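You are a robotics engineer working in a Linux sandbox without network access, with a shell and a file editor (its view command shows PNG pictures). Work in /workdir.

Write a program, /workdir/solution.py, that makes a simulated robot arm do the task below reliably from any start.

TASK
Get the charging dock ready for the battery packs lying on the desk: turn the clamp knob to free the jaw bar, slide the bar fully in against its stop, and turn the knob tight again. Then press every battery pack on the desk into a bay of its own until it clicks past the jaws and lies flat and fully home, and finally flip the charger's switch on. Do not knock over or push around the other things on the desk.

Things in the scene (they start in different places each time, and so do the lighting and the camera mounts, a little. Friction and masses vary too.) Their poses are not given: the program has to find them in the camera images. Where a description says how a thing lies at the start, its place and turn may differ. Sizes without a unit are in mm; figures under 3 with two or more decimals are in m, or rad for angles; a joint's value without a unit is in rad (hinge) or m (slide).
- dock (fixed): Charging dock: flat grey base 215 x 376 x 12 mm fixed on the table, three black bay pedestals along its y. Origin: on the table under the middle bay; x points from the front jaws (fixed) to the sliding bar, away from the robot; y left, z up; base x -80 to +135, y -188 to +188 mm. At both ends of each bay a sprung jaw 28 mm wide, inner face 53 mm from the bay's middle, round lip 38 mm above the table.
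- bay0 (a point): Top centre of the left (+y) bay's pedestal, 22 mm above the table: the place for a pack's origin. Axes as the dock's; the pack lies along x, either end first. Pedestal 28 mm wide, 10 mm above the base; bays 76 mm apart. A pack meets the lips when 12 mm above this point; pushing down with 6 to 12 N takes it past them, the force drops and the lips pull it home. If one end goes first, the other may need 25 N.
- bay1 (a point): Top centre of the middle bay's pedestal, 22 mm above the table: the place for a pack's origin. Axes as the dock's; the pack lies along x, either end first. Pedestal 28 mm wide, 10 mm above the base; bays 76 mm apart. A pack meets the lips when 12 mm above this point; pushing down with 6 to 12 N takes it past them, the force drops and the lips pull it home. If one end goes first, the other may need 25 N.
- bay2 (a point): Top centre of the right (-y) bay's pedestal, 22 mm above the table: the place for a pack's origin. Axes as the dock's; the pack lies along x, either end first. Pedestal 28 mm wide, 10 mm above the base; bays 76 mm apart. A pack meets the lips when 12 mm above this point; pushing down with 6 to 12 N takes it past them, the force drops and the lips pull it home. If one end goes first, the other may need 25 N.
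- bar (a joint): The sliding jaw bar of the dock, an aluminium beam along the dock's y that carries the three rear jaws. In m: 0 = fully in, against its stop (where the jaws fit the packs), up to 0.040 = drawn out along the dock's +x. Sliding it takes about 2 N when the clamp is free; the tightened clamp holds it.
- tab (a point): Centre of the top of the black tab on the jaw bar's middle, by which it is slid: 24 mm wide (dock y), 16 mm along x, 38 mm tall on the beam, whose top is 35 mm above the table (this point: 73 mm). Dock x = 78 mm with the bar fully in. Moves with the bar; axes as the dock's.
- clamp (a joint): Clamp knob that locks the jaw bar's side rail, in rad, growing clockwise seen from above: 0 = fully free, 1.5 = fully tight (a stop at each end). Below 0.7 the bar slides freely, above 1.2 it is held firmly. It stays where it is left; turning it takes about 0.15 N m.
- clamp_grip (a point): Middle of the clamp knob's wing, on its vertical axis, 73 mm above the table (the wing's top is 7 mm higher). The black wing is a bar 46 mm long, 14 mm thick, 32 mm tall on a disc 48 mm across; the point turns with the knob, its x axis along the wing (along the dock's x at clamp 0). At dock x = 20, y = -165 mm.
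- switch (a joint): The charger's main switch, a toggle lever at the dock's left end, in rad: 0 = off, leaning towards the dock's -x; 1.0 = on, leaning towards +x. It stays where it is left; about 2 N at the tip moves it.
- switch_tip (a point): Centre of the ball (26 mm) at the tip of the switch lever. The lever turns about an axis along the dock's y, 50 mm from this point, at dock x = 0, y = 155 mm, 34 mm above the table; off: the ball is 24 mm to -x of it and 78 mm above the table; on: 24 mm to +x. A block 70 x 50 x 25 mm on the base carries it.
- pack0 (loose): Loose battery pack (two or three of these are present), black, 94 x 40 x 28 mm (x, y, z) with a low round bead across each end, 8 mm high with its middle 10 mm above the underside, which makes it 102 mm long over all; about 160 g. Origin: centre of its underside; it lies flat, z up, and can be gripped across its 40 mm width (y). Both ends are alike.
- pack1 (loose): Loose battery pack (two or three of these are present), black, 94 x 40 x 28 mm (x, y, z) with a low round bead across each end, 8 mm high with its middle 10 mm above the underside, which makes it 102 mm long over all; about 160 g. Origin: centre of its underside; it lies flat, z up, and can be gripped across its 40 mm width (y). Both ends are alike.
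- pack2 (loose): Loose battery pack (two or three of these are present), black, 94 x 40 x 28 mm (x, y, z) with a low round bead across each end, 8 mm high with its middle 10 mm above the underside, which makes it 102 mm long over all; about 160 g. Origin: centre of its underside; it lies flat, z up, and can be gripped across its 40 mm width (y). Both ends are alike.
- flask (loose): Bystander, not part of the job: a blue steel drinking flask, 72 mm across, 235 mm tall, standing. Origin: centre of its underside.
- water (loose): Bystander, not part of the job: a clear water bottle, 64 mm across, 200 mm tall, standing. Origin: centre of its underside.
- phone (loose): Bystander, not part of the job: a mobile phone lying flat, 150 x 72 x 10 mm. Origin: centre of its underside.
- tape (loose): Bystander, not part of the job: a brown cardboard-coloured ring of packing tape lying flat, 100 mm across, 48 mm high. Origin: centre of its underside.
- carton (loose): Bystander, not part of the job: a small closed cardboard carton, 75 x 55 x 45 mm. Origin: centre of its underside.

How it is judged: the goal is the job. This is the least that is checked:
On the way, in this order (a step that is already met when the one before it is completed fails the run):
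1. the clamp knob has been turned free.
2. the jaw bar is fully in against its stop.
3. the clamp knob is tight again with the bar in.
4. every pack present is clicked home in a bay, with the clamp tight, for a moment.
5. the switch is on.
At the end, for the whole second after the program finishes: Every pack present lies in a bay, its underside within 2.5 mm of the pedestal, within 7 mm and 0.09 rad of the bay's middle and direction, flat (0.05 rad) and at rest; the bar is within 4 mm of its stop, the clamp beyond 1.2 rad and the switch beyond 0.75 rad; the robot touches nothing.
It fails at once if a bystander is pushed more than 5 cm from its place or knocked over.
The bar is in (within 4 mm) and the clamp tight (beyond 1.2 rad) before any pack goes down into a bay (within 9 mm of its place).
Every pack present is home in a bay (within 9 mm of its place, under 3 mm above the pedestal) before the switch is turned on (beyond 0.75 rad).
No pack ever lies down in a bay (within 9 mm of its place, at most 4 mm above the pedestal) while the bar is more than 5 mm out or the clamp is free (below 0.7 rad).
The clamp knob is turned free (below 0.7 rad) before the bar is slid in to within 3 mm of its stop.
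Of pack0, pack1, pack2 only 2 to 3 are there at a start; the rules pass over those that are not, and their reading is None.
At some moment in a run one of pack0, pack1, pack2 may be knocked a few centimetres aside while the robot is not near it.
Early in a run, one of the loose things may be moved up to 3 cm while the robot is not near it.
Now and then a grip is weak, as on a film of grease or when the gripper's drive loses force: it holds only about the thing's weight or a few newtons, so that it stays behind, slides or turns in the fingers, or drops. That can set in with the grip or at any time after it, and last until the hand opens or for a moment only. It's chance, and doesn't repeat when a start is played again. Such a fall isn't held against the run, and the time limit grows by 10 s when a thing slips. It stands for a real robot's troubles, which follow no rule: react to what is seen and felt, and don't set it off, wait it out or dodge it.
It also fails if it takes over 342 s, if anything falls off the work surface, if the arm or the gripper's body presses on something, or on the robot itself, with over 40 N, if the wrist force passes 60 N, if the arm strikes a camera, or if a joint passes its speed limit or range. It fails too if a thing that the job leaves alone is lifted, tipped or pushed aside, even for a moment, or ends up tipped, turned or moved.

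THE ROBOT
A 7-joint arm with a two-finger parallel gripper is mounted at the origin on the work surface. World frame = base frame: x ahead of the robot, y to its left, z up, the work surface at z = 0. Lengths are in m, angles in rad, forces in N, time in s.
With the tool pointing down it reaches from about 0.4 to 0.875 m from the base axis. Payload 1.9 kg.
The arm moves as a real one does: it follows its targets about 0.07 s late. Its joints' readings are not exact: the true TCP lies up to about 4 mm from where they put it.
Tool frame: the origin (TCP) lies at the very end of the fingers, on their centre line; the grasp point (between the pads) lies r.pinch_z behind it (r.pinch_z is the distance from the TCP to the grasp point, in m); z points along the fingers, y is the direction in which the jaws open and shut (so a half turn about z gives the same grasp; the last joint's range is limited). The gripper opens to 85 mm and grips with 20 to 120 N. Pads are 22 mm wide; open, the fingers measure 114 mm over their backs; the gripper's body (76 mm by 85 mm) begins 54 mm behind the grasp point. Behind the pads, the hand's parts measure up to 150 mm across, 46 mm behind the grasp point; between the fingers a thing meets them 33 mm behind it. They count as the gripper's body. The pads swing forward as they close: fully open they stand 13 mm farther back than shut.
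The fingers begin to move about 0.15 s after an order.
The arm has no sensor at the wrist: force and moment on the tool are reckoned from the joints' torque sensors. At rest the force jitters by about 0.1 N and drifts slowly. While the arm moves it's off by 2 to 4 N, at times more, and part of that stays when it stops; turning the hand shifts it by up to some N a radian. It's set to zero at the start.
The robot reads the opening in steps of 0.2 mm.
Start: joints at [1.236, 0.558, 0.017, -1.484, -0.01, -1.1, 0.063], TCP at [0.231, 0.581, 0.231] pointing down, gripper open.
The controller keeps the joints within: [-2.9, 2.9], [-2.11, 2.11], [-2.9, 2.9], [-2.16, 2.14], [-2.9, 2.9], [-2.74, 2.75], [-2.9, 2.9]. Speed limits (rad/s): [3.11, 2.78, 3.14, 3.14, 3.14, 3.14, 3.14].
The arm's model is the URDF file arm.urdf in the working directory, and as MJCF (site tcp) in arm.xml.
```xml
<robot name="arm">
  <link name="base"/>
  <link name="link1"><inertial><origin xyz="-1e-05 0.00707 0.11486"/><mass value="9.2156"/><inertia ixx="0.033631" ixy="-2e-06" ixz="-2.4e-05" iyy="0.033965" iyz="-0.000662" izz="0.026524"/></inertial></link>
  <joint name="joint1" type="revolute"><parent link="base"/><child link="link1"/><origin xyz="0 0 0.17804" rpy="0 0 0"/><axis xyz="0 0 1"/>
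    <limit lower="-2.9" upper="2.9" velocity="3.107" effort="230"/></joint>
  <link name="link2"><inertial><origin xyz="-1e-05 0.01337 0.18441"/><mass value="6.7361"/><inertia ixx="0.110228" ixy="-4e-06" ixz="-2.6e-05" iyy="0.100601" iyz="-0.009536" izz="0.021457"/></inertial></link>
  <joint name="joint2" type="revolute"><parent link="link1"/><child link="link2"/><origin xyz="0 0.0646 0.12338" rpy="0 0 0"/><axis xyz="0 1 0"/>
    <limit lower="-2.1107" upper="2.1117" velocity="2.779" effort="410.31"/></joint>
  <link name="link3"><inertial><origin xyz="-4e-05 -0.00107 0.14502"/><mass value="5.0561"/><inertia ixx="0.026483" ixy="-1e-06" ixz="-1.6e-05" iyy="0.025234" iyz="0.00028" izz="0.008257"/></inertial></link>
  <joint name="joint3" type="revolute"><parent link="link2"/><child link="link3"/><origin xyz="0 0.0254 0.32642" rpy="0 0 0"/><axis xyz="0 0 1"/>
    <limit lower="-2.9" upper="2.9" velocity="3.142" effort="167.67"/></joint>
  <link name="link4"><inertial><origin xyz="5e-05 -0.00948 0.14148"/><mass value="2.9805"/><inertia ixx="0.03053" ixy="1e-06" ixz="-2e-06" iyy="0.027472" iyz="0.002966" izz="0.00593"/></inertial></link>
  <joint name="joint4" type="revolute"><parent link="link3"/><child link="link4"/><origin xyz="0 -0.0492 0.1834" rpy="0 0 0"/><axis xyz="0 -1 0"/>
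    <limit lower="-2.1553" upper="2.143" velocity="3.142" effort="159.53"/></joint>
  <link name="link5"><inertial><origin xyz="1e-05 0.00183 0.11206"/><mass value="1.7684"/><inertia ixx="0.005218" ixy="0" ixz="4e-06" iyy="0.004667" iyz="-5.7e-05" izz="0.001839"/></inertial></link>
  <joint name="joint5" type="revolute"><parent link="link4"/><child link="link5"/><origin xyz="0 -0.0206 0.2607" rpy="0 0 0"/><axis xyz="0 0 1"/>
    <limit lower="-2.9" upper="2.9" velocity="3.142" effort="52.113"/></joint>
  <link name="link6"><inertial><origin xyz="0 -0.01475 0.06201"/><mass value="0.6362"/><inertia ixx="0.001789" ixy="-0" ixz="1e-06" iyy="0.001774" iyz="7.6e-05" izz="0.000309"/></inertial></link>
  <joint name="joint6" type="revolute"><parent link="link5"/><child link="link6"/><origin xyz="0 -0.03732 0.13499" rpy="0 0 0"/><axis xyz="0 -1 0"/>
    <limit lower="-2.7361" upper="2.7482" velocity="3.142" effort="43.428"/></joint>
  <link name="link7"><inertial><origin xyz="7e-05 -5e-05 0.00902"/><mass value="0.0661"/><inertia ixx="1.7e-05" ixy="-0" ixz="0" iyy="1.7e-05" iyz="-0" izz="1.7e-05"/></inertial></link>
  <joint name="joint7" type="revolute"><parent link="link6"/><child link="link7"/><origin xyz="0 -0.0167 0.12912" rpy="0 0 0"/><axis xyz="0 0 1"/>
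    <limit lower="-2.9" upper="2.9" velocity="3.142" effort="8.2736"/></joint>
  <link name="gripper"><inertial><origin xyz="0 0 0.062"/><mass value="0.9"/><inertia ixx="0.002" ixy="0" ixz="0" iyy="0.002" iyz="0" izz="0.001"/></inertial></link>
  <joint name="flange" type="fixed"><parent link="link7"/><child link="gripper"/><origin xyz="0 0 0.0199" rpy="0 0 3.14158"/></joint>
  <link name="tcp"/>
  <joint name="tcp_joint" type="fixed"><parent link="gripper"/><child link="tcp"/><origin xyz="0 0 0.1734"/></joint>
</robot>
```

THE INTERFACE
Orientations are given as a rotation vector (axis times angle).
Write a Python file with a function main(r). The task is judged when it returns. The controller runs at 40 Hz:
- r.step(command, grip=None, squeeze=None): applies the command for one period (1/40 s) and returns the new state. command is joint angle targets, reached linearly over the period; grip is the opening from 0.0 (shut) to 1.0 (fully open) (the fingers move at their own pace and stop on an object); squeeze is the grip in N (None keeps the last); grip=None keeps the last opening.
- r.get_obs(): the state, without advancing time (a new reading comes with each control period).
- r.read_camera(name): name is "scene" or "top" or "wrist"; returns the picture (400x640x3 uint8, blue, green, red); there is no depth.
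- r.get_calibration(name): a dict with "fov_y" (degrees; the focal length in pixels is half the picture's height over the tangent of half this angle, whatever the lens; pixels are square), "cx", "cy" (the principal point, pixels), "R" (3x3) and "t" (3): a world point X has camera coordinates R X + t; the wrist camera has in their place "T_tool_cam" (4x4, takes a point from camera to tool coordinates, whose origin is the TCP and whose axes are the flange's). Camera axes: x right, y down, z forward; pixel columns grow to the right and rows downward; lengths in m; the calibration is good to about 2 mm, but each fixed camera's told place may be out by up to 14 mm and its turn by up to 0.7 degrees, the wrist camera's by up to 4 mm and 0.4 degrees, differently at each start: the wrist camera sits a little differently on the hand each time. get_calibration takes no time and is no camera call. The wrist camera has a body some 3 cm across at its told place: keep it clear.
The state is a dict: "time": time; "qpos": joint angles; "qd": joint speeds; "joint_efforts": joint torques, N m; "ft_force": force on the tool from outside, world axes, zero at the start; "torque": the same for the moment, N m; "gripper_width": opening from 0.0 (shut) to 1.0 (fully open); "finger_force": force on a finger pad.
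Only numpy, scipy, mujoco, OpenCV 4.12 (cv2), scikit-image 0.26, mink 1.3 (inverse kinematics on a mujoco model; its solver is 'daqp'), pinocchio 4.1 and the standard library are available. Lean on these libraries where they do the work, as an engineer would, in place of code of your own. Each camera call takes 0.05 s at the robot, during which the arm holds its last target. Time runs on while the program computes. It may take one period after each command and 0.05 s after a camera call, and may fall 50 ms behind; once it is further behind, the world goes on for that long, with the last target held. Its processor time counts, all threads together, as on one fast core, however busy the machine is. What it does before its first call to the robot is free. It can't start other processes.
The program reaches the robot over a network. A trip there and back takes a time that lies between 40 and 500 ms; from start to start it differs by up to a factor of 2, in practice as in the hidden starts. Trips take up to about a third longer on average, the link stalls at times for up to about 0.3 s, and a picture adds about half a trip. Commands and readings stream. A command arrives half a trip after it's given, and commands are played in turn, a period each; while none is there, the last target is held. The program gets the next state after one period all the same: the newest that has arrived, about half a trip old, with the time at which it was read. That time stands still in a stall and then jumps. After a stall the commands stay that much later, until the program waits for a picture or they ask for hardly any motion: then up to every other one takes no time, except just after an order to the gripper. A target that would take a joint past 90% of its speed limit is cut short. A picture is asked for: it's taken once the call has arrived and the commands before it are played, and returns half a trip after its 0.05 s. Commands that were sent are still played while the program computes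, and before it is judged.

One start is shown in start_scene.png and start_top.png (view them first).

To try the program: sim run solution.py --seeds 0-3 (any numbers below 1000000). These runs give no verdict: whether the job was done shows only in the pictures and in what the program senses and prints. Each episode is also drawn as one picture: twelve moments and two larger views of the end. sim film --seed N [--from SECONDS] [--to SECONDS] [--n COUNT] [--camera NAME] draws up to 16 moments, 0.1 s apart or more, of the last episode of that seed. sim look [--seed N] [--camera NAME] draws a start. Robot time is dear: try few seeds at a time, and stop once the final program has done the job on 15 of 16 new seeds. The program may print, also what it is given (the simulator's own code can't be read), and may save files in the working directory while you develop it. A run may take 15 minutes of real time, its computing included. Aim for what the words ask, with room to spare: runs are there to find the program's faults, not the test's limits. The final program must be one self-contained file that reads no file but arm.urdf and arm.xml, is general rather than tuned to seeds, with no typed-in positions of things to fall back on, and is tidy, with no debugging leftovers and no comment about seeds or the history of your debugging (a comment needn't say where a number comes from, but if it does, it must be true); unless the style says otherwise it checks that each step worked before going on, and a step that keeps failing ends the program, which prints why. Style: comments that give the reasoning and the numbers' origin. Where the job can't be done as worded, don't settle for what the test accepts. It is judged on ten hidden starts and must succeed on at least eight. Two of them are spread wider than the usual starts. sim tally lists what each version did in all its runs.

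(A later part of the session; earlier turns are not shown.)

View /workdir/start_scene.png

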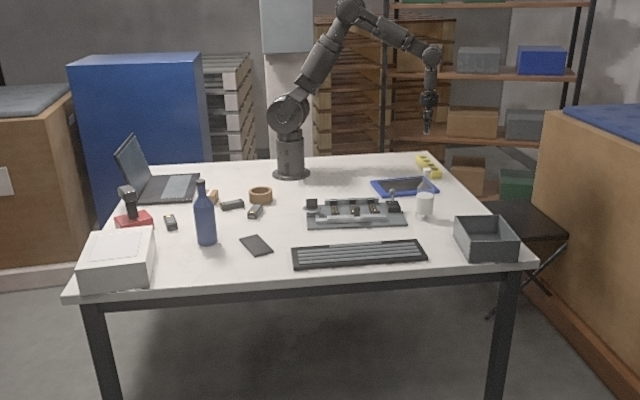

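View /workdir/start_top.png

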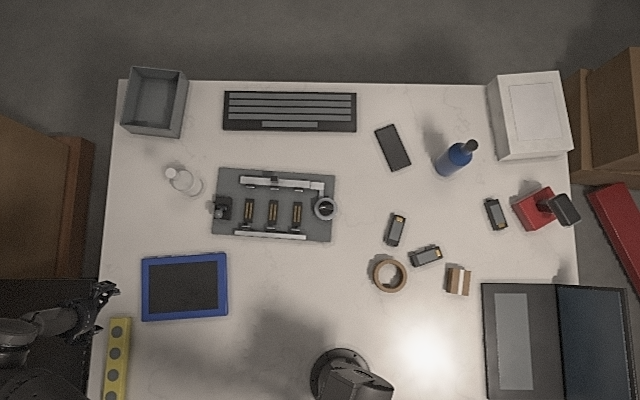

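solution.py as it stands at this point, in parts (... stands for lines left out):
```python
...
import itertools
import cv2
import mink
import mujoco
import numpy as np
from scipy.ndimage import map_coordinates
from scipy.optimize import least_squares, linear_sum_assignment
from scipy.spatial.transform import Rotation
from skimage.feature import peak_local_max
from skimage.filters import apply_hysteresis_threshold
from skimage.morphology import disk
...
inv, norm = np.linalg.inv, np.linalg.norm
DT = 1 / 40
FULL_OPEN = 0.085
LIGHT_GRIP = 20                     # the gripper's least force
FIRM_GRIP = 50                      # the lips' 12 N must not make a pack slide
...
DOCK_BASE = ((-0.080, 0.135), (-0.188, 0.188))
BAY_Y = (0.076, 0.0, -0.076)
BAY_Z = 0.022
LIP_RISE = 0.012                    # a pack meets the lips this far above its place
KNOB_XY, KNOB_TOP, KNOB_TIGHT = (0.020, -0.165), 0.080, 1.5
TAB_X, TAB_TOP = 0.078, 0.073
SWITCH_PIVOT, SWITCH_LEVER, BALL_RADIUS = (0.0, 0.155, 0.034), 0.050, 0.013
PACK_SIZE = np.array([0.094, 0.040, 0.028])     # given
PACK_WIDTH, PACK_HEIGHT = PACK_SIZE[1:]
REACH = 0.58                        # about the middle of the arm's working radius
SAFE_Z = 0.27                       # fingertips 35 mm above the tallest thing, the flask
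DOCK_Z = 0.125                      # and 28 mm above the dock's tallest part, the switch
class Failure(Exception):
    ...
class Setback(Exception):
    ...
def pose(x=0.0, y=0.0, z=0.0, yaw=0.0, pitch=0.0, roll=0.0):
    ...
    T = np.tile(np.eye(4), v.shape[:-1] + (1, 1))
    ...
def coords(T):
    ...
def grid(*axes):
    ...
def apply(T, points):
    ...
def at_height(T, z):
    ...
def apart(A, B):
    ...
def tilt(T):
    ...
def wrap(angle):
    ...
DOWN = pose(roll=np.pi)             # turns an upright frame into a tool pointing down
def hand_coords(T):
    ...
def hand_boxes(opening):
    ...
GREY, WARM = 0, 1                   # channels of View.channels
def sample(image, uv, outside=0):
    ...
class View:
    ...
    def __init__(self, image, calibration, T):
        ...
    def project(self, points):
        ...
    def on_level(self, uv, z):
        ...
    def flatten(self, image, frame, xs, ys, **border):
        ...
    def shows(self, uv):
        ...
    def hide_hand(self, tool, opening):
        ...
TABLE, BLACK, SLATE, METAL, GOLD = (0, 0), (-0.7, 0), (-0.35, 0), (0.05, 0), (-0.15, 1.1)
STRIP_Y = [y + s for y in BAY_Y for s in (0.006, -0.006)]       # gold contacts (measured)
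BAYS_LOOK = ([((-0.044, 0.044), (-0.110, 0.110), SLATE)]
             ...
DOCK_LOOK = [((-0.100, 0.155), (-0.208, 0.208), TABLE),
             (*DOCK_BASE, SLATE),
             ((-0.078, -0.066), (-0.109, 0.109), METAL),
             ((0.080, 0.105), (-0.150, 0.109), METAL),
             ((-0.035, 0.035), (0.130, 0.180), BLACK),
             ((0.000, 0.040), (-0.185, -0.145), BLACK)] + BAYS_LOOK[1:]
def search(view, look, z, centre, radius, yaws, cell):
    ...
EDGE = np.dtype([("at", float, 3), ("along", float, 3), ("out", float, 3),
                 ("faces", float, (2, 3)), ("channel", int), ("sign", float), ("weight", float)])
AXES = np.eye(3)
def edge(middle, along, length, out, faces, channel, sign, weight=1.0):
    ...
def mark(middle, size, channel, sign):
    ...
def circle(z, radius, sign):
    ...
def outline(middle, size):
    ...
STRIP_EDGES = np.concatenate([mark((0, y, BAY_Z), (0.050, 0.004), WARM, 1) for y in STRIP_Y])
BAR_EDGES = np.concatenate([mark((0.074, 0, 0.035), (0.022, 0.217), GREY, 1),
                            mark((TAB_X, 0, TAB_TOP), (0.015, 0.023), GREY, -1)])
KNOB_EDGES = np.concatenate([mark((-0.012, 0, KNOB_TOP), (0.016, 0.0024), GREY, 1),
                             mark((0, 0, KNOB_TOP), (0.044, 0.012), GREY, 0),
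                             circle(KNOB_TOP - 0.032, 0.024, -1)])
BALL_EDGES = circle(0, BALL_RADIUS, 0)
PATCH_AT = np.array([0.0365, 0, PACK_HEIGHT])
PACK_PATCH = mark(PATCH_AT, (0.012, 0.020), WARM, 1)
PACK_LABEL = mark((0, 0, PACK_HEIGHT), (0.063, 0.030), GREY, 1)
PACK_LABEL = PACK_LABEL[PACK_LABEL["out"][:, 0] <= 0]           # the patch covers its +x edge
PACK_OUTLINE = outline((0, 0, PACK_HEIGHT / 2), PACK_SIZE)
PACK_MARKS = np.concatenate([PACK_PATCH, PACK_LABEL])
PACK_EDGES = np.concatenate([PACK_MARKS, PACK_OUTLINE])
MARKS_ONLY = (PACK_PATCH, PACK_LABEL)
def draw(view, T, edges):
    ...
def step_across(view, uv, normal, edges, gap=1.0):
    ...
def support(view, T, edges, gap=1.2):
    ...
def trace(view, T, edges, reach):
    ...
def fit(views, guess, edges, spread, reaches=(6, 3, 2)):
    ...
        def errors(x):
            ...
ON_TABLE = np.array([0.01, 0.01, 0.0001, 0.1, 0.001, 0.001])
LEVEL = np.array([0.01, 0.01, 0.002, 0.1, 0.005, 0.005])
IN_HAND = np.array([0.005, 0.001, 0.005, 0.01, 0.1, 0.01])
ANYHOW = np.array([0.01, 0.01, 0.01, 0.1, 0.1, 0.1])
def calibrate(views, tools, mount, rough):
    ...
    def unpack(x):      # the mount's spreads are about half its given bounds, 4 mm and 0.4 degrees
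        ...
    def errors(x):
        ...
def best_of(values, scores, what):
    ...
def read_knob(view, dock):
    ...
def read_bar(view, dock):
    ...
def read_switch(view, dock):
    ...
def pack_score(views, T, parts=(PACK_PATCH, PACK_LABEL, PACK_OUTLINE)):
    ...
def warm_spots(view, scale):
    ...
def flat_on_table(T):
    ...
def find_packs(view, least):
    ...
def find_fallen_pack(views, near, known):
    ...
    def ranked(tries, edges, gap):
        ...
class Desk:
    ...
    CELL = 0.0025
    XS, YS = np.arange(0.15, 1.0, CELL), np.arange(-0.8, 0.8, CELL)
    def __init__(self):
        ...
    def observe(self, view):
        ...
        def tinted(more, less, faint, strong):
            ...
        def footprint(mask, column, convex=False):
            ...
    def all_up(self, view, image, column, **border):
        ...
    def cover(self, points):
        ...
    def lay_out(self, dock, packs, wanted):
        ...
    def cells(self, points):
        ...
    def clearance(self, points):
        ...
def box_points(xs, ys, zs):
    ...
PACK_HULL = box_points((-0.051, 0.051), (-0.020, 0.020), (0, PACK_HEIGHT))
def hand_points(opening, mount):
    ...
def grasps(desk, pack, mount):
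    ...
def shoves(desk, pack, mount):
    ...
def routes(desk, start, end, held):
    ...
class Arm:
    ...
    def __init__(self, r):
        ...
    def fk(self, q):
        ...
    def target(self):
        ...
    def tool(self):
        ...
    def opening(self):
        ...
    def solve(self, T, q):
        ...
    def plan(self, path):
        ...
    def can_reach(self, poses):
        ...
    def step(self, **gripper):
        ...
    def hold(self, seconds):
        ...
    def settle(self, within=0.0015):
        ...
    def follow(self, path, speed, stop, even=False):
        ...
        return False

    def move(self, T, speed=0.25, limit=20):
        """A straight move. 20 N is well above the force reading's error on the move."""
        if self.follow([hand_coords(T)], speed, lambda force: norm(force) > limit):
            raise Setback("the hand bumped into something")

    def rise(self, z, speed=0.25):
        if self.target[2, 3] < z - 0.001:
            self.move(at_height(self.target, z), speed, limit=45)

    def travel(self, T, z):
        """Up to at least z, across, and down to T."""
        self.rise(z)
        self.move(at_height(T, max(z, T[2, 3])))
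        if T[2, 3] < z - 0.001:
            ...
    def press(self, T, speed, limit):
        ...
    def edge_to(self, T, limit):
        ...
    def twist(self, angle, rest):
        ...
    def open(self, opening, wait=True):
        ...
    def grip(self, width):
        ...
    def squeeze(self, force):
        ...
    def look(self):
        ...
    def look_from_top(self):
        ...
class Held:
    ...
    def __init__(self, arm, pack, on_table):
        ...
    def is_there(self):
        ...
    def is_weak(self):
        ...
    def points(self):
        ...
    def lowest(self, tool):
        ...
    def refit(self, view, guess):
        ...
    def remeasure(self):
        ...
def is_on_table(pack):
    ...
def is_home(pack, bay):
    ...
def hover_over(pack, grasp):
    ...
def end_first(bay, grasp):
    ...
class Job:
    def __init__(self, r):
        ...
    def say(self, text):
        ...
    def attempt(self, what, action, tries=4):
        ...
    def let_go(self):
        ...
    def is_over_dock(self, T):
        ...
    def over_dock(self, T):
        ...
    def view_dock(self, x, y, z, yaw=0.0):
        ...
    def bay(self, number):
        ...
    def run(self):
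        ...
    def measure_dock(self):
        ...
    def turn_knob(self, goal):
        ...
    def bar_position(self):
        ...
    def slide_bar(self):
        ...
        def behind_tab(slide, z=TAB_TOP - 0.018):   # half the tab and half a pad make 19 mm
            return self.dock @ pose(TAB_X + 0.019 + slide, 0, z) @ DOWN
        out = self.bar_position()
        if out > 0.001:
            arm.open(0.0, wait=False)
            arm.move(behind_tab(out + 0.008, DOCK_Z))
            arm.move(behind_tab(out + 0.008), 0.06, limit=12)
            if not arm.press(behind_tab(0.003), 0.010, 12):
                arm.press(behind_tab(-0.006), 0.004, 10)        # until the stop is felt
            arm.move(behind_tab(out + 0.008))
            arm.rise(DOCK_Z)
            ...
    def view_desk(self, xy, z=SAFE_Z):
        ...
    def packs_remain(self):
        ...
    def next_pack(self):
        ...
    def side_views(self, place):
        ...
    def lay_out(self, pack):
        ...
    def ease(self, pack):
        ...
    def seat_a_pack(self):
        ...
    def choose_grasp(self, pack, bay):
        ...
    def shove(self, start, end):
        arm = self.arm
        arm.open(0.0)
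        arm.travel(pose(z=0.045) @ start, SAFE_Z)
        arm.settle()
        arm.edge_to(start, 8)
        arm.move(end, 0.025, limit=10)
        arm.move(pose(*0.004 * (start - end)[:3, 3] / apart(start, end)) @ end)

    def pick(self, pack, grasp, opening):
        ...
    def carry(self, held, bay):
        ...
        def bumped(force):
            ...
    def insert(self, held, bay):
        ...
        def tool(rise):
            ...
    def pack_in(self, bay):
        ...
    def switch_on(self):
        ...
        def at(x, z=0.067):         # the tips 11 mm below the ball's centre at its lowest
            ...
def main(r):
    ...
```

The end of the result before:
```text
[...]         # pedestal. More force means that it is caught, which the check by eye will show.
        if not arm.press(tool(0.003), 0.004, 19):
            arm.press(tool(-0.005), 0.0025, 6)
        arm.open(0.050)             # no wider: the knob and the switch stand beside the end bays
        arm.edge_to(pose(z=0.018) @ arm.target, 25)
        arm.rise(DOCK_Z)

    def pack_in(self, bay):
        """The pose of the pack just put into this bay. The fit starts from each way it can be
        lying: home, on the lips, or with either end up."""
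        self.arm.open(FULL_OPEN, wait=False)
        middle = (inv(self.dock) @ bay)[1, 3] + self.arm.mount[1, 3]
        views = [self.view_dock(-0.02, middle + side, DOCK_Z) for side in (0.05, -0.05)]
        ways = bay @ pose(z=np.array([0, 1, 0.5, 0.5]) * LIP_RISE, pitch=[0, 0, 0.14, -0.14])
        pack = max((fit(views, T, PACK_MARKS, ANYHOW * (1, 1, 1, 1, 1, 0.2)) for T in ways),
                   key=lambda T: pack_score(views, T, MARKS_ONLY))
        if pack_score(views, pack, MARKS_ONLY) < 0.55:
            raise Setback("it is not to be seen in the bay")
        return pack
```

```bash
cd /workdir && sed -n 315,386p solution.py; echo -------; sed -n 962,1006p solution.py; echo ------; sed -n '1298,$p' solution.py; wc -l solution.py; cat dev/ed.py
```

```text
    peak = (steps * np.exp(-(offsets / reach) ** 2)).argmax(0)      # nearer is likelier
    keep = shown & (steps[peak, np.arange(len(uv))] > 0.03)
    # The edge lies at the centroid of the step's peak.
    mass = np.clip(steps, 0, None) ** 2 * (np.abs(offsets - offsets[peak, 0]) <= 1.5) + 1e-12
    seen = (uv + ((mass * offsets).sum(0) / mass.sum(0))[:, None] * normal)[keep]
    points, normal = edges["at"][keep], (normal * edges["weight"][:, None])[keep]
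    return lambda P: ((view.project(apply(P, points)) - seen) * normal).sum(1)


def fit(views, guess, edges, spread, reaches=(6, 3, 2)):
    """Refine a pose. `spread` is how far each of its six coordinates (in the thing's own
    frame) may be expected to be off; it holds what the pictures leave open."""
    x = np.zeros(6)
    for reach in reaches:
        traces = [trace(view, guess @ pose(*x * spread), edges, reach) for view in views]

        def errors(x):
            T = guess @ pose(*x * spread)
            return np.concatenate([t(T) for t in traces] + [x])
        x = least_squares(errors, x, loss="soft_l1", f_scale=0.4, max_nfev=12).x
    return guess @ pose(*x * spread)


# Spreads for fit(). Between the pads a pack can only slide, and turn about the jaws' axis.
ON_TABLE = np.array([0.01, 0.01, 0.0001, 0.1, 0.001, 0.001])
LEVEL = np.array([0.01, 0.01, 0.002, 0.1, 0.005, 0.005])
IN_HAND = np.array([0.005, 0.001, 0.005, 0.01, 0.1, 0.01])
ANYHOW = np.array([0.01, 0.01, 0.01, 0.1, 0.1, 0.1])


def calibrate(views, tools, mount, rough):
    """The dock's pose and the wrist camera's mount, from views with the hand turned several
    ways: an error in the mount turns with the hand, so the two can be told apart."""
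    traces = []
    for view in views:
        yaws = coords(rough)[3] + np.arange(-0.09, 0.1, 0.02)
        T = search(view, BAYS_LOOK, BAY_Z, rough[:2, 3], 0.02, yaws, 0.001)
        T = fit([view], T, STRIP_EDGES, LEVEL, (4, 2))
        if support(view, T, STRIP_EDGES)[0] > 0.6:
            traces.append(trace(view, T, STRIP_EDGES, 2))
    if len(traces) < len(views) - 1:
        raise Setback("the wrist camera does not make out the dock's contact strips")

    def unpack(x):      # the mount's spreads are about half its given bounds, 4 mm and 0.4 degrees
        return (rough @ pose(*x[:2] * 0.01, 0, x[2] * 0.05),
                mount @ pose(*x[3:6] * 0.0025, *x[6:] * 0.004))

    def errors(x):
        dock, camera = unpack(x)
        for view, tool in zip(views, tools):
            view.T = tool @ camera
        # A view's ~200 points share one error in the arm's pose, hence the prior's weight.
        return np.concatenate([t(dock) for t in traces] + [3 * x[3:]])
    solution = least_squares(errors, np.zeros(9))
    return (*unpack(solution.x), np.sqrt(np.mean(solution.fun[:-6] ** 2)))


def best_of(values, scores, what):
    if scores.max() < 0.4:
        raise Setback(f"the wrist camera does not make out the {what}")
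    return float(np.median(values[scores > scores.max() - 0.03]))       # the peak's top is flat


def read_knob(view, dock):
    """The clamp's angle, and the knob's axis as a frame with the dock's directions."""
    near = np.linspace(-0.002, 0.002, 5)
    x, y, angle = grid(near + KNOB_XY[0], near + KNOB_XY[1], np.arange(-0.1, 1.65, 0.05))
    tries = dock @ pose(x, y, 0, -angle)
    knob = fit([view], tries[support(view, tries, KNOB_EDGES, 2).argmax()], KNOB_EDGES,
               np.array([0.002, 0.002, 1e-5, 0.1, 1e-5, 1e-5]), (3, 2))
    if support(view, knob, KNOB_EDGES)[0] < 0.45:
        raise Setback("the wrist camera does not make out the knob")
-------

    def attempt(self, what, action, tries=4):
        for _ in range(tries):
            try:
                return action()
            except Setback as setback:
                self.say(f"{what}: {setback}")
                self.let_go()
        raise Failure(f"{what} went wrong {tries} times")

    def let_go(self):
        """Open just enough to be free of whatever is held, and rise clear."""
        arm = self.arm
        if arm.state["finger_force"] > 1:
            arm.open(min(arm.opening + 0.010, FULL_OPEN))
        if arm.target[2, 3] < 0.045:                # still down among the neighbours
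            arm.edge_to(at_height(arm.target, 0.05), 45)
        arm.rise(DOCK_Z)

    def is_over_dock(self, T):
        return all(low < c < high for c, (low, high) in zip((inv(self.dock) @ T)[:2, 3], DOCK_BASE))

    def over_dock(self, T):
        """Go to a pose above the dock: low if the hand is over it already."""
        self.arm.travel(T, DOCK_Z if self.is_over_dock(self.arm.target) else SAFE_Z)

    def view_dock(self, x, y, z, yaw=0.0):
        self.over_dock(self.dock @ pose(x, y, z, yaw) @ DOWN)
        return self.arm.look()

    def bay(self, number):
        return self.dock @ pose(0, BAY_Y[number], BAY_Z)

    def run(self):
        top = self.arm.look_from_top()
        # The dock's x points away from the robot, so a quarter turn each way covers it.
        self.dock = rough = search(top, DOCK_LOOK, BAY_Z, (REACH, 0), 0.42,
                                   np.arange(-1.5, 1.51, 0.06), 0.005)
        self.attempt("measuring the dock", self.measure_dock)
        top.T = pose(*(self.dock - rough)[:3, 3]) @ top.T       # the dock shows its error
        self.desk.observe(top)
        self.loose = find_packs(top, 0.6)

        self.attempt("freeing the clamp", lambda: self.turn_knob(0.1))
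        self.attempt("sliding the bar in", self.slide_bar)
------
            raise Setback("it is not to be seen in the bay")
        return pack

    def switch_on(self):
        """Push the ball over with the backs of the shut fingers. The hand has its narrow side
        outwards and leans in over the dock, since a bottle may stand just off this end."""
        arm = self.arm

        def at(x, z=0.067):         # the tips 11 mm below the ball's centre at its lowest
            return self.dock @ pose(x, SWITCH_PIVOT[1], z, -np.pi / 2, 0.17) @ DOWN
        arm.open(0.0, wait=False)
        self.over_dock(self.dock @ pose(0, 0.05, DOCK_Z, -np.pi / 2) @ DOWN)
        self.over_dock(at(-0.064, DOCK_Z))
        # The ball's near side goes from x = -37 to +11 mm, and a finger is up to 14.5 mm thick.
        arm.move(at(-0.064), 0.06, limit=12)
        arm.move(at(-0.012), 0.035)
        arm.press(at(0.006), 0.006, 7)
        arm.move(at(-0.020))
        arm.rise(DOCK_Z)
        angle = read_switch(self.view_dock(-0.04, 0.10, 0.14, -0.3), self.dock)
        if angle < 0.9:
            raise Setback(f"the switch stands at {angle:.2f} rad")
        self.say(f"switch at {angle:.2f} rad")


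def main(r):
    job = Job(r)
    try:
        job.run()
    except (Failure, Setback) as failure:
        job.say(f"giving up: {failure}")
1328 solution.py
s=open('solution.py').read()
def rep(a,b):
    global s
    assert s.count(a)==1,(s.count(a),a); s=s.replace(a,b)
def between(a,b,new):
    global s
    assert s.count(a)==1,(s.count(a),a)
    i=s.index(a); j=s.index(b,i); s=s[:i]+new+s[j:]
def save(): open('solution.py','w').write(s)
```

```bash
cd /workdir && python - <<'E'
exec(open('dev/ed.py').read())
rep('''    def rise(self, z, speed=0.25):
        if self.target[2, 3] < z - 0.001:
            self.move(at_height(self.target, z), speed, limit=45)
''','''    def withdraw(self, T, speed=0.25):
        """A move away from a contact. The load that falls away reads as a force itself,
        hence the higher limit."""
        self.move(T, speed, limit=45)

    def rise(self, z, speed=0.25):
        if self.target[2, 3] < z - 0.001:
            self.withdraw(at_height(self.target, z), speed)
''')
rep('''            arm.move(behind_tab(out + 0.008))
            arm.rise(DOCK_Z)''','''            arm.withdraw(behind_tab(out + 0.008))
            arm.rise(DOCK_Z)''')
rep("        arm.move(at(-0.020))\n","        arm.withdraw(at(-0.020))\n")
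rep("        arm.move(pose(*0.004 * (start - end)[:3, 3] / apart(start, end)) @ end)","        arm.withdraw(pose(*0.004 * (start - end)[:3, 3] / apart(start, end)) @ end)")
save()
E
cp solution.py dev/v3.py; awk 'length>100' solution.py; sim run solution.py --seeds 3001-3004
```

```text
seed 3001: ran (148.84 s, 2.97 s of it while the program computed)
  peaks (forces smoothed over 0.04 s; joint_speed as a share of its limit): {'wrist_N': 15.64, 'joint_speed': 0.58}
  printed:
      13.6 s  dock at [0.561 0.147], turned 0.08 rad
      24.3 s  clamp at 0.13 rad
      36.3 s  bar at -0.1 mm
      46.7 s  clamp at 1.48 rad
      50.2 s  pack at [ 0.475 -0.262  0.   ], 15 mm of room for the hand
      82.2 s  pack home in bay 1
      86.3 s  pack at [ 0.423 -0.552  0.   ], 6 mm of room for the hand
     122.4 s  pack home in bay 2
     146.6 s  switch at 1.00 rad
     147.4 s  done
seed 3002: ran (160.87 s, 3.17 s of it while the program computed)
  peaks (forces smoothed over 0.04 s; joint_speed as a share of its limit): {'wrist_N': 17.39, 'joint_speed': 0.58}
  printed:
      12.9 s  dock at [0.484 0.263], turned -0.04 rad
      23.4 s  clamp at 0.13 rad
      37.8 s  bar at 0.4 mm
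      47.1 s  clamp at 1.49 rad
      50.7 s  pack at [ 0.571 -0.036  0.   ], 58 mm of room for the hand
      64.2 s  seating a pack: it dropped on the way
      71.2 s  pack at [ 0.52  -0.022  0.   ], 32 mm of room for the hand
      99.6 s  pack home in bay 1
     103.5 s  pack at [ 0.598 -0.381  0.   ], 32 mm of room for the hand
     135.2 s  pack home in bay 2
     158.5 s  switch at 1.00 rad
     159.4 s  done
seed 3003: ran (145.77 s, 2.79 s of it while the program computed)
  peaks (forces smoothed over 0.04 s; joint_speed as a share of its limit): {'wrist_N': 27.53, 'joint_speed': 0.58}
  printed:
      13.6 s  dock at [0.502 0.123], turned 0.07 rad
      24.0 s  clamp at 0.06 rad
      39.1 s  bar at 0.2 mm
      48.6 s  clamp at 1.53 rad
      51.5 s  pack at [ 0.608 -0.362  0.   ], 11 mm of room for the hand
      84.0 s  pack home in bay 1
      87.7 s  pack at [ 0.402 -0.444  0.   ], 69 mm of room for the hand
     118.1 s  pack home in bay 2
     143.5 s  switch at 1.00 rad
     144.4 s  done
seed 3004: ran (162.85 s, 2.57 s of it while the program computed)
  peaks (forces smoothed over 0.04 s; joint_speed as a share of its limit): {'wrist_N': 19.38, 'joint_speed': 0.58}
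  printed:
      13.1 s  dock at [0.555 0.078], turned 0.03 rad
      23.4 s  clamp at 0.13 rad
      37.3 s  bar at 0.1 mm
      47.2 s  clamp at 1.50 rad
      50.4 s  pack at [ 0.55  -0.256  0.   ], 15 mm of room for the hand
      79.9 s  pack home in bay 0
      83.2 s  pack at [ 0.613 -0.372  0.   ], 6 mm of room for the hand
     114.5 s  pack home in bay 1
     118.1 s  pack at [ 0.405 -0.484  0.   ], 13 mm of room for the hand
     147.9 s  pack home in bay 2
     160.6 s  switch at 1.00 rad
     161.5 s  done
seed 3001 drawn, picture: /workdir/pics/film_30_3001.png
seed 3002 drawn, picture: /workdir/pics/film_30_3002.png
seed 3003 drawn, picture: /workdir/pics/film_30_3003.png
seed 3004 drawn, picture: /workdir/pics/film_30_3004.png
4 run
```

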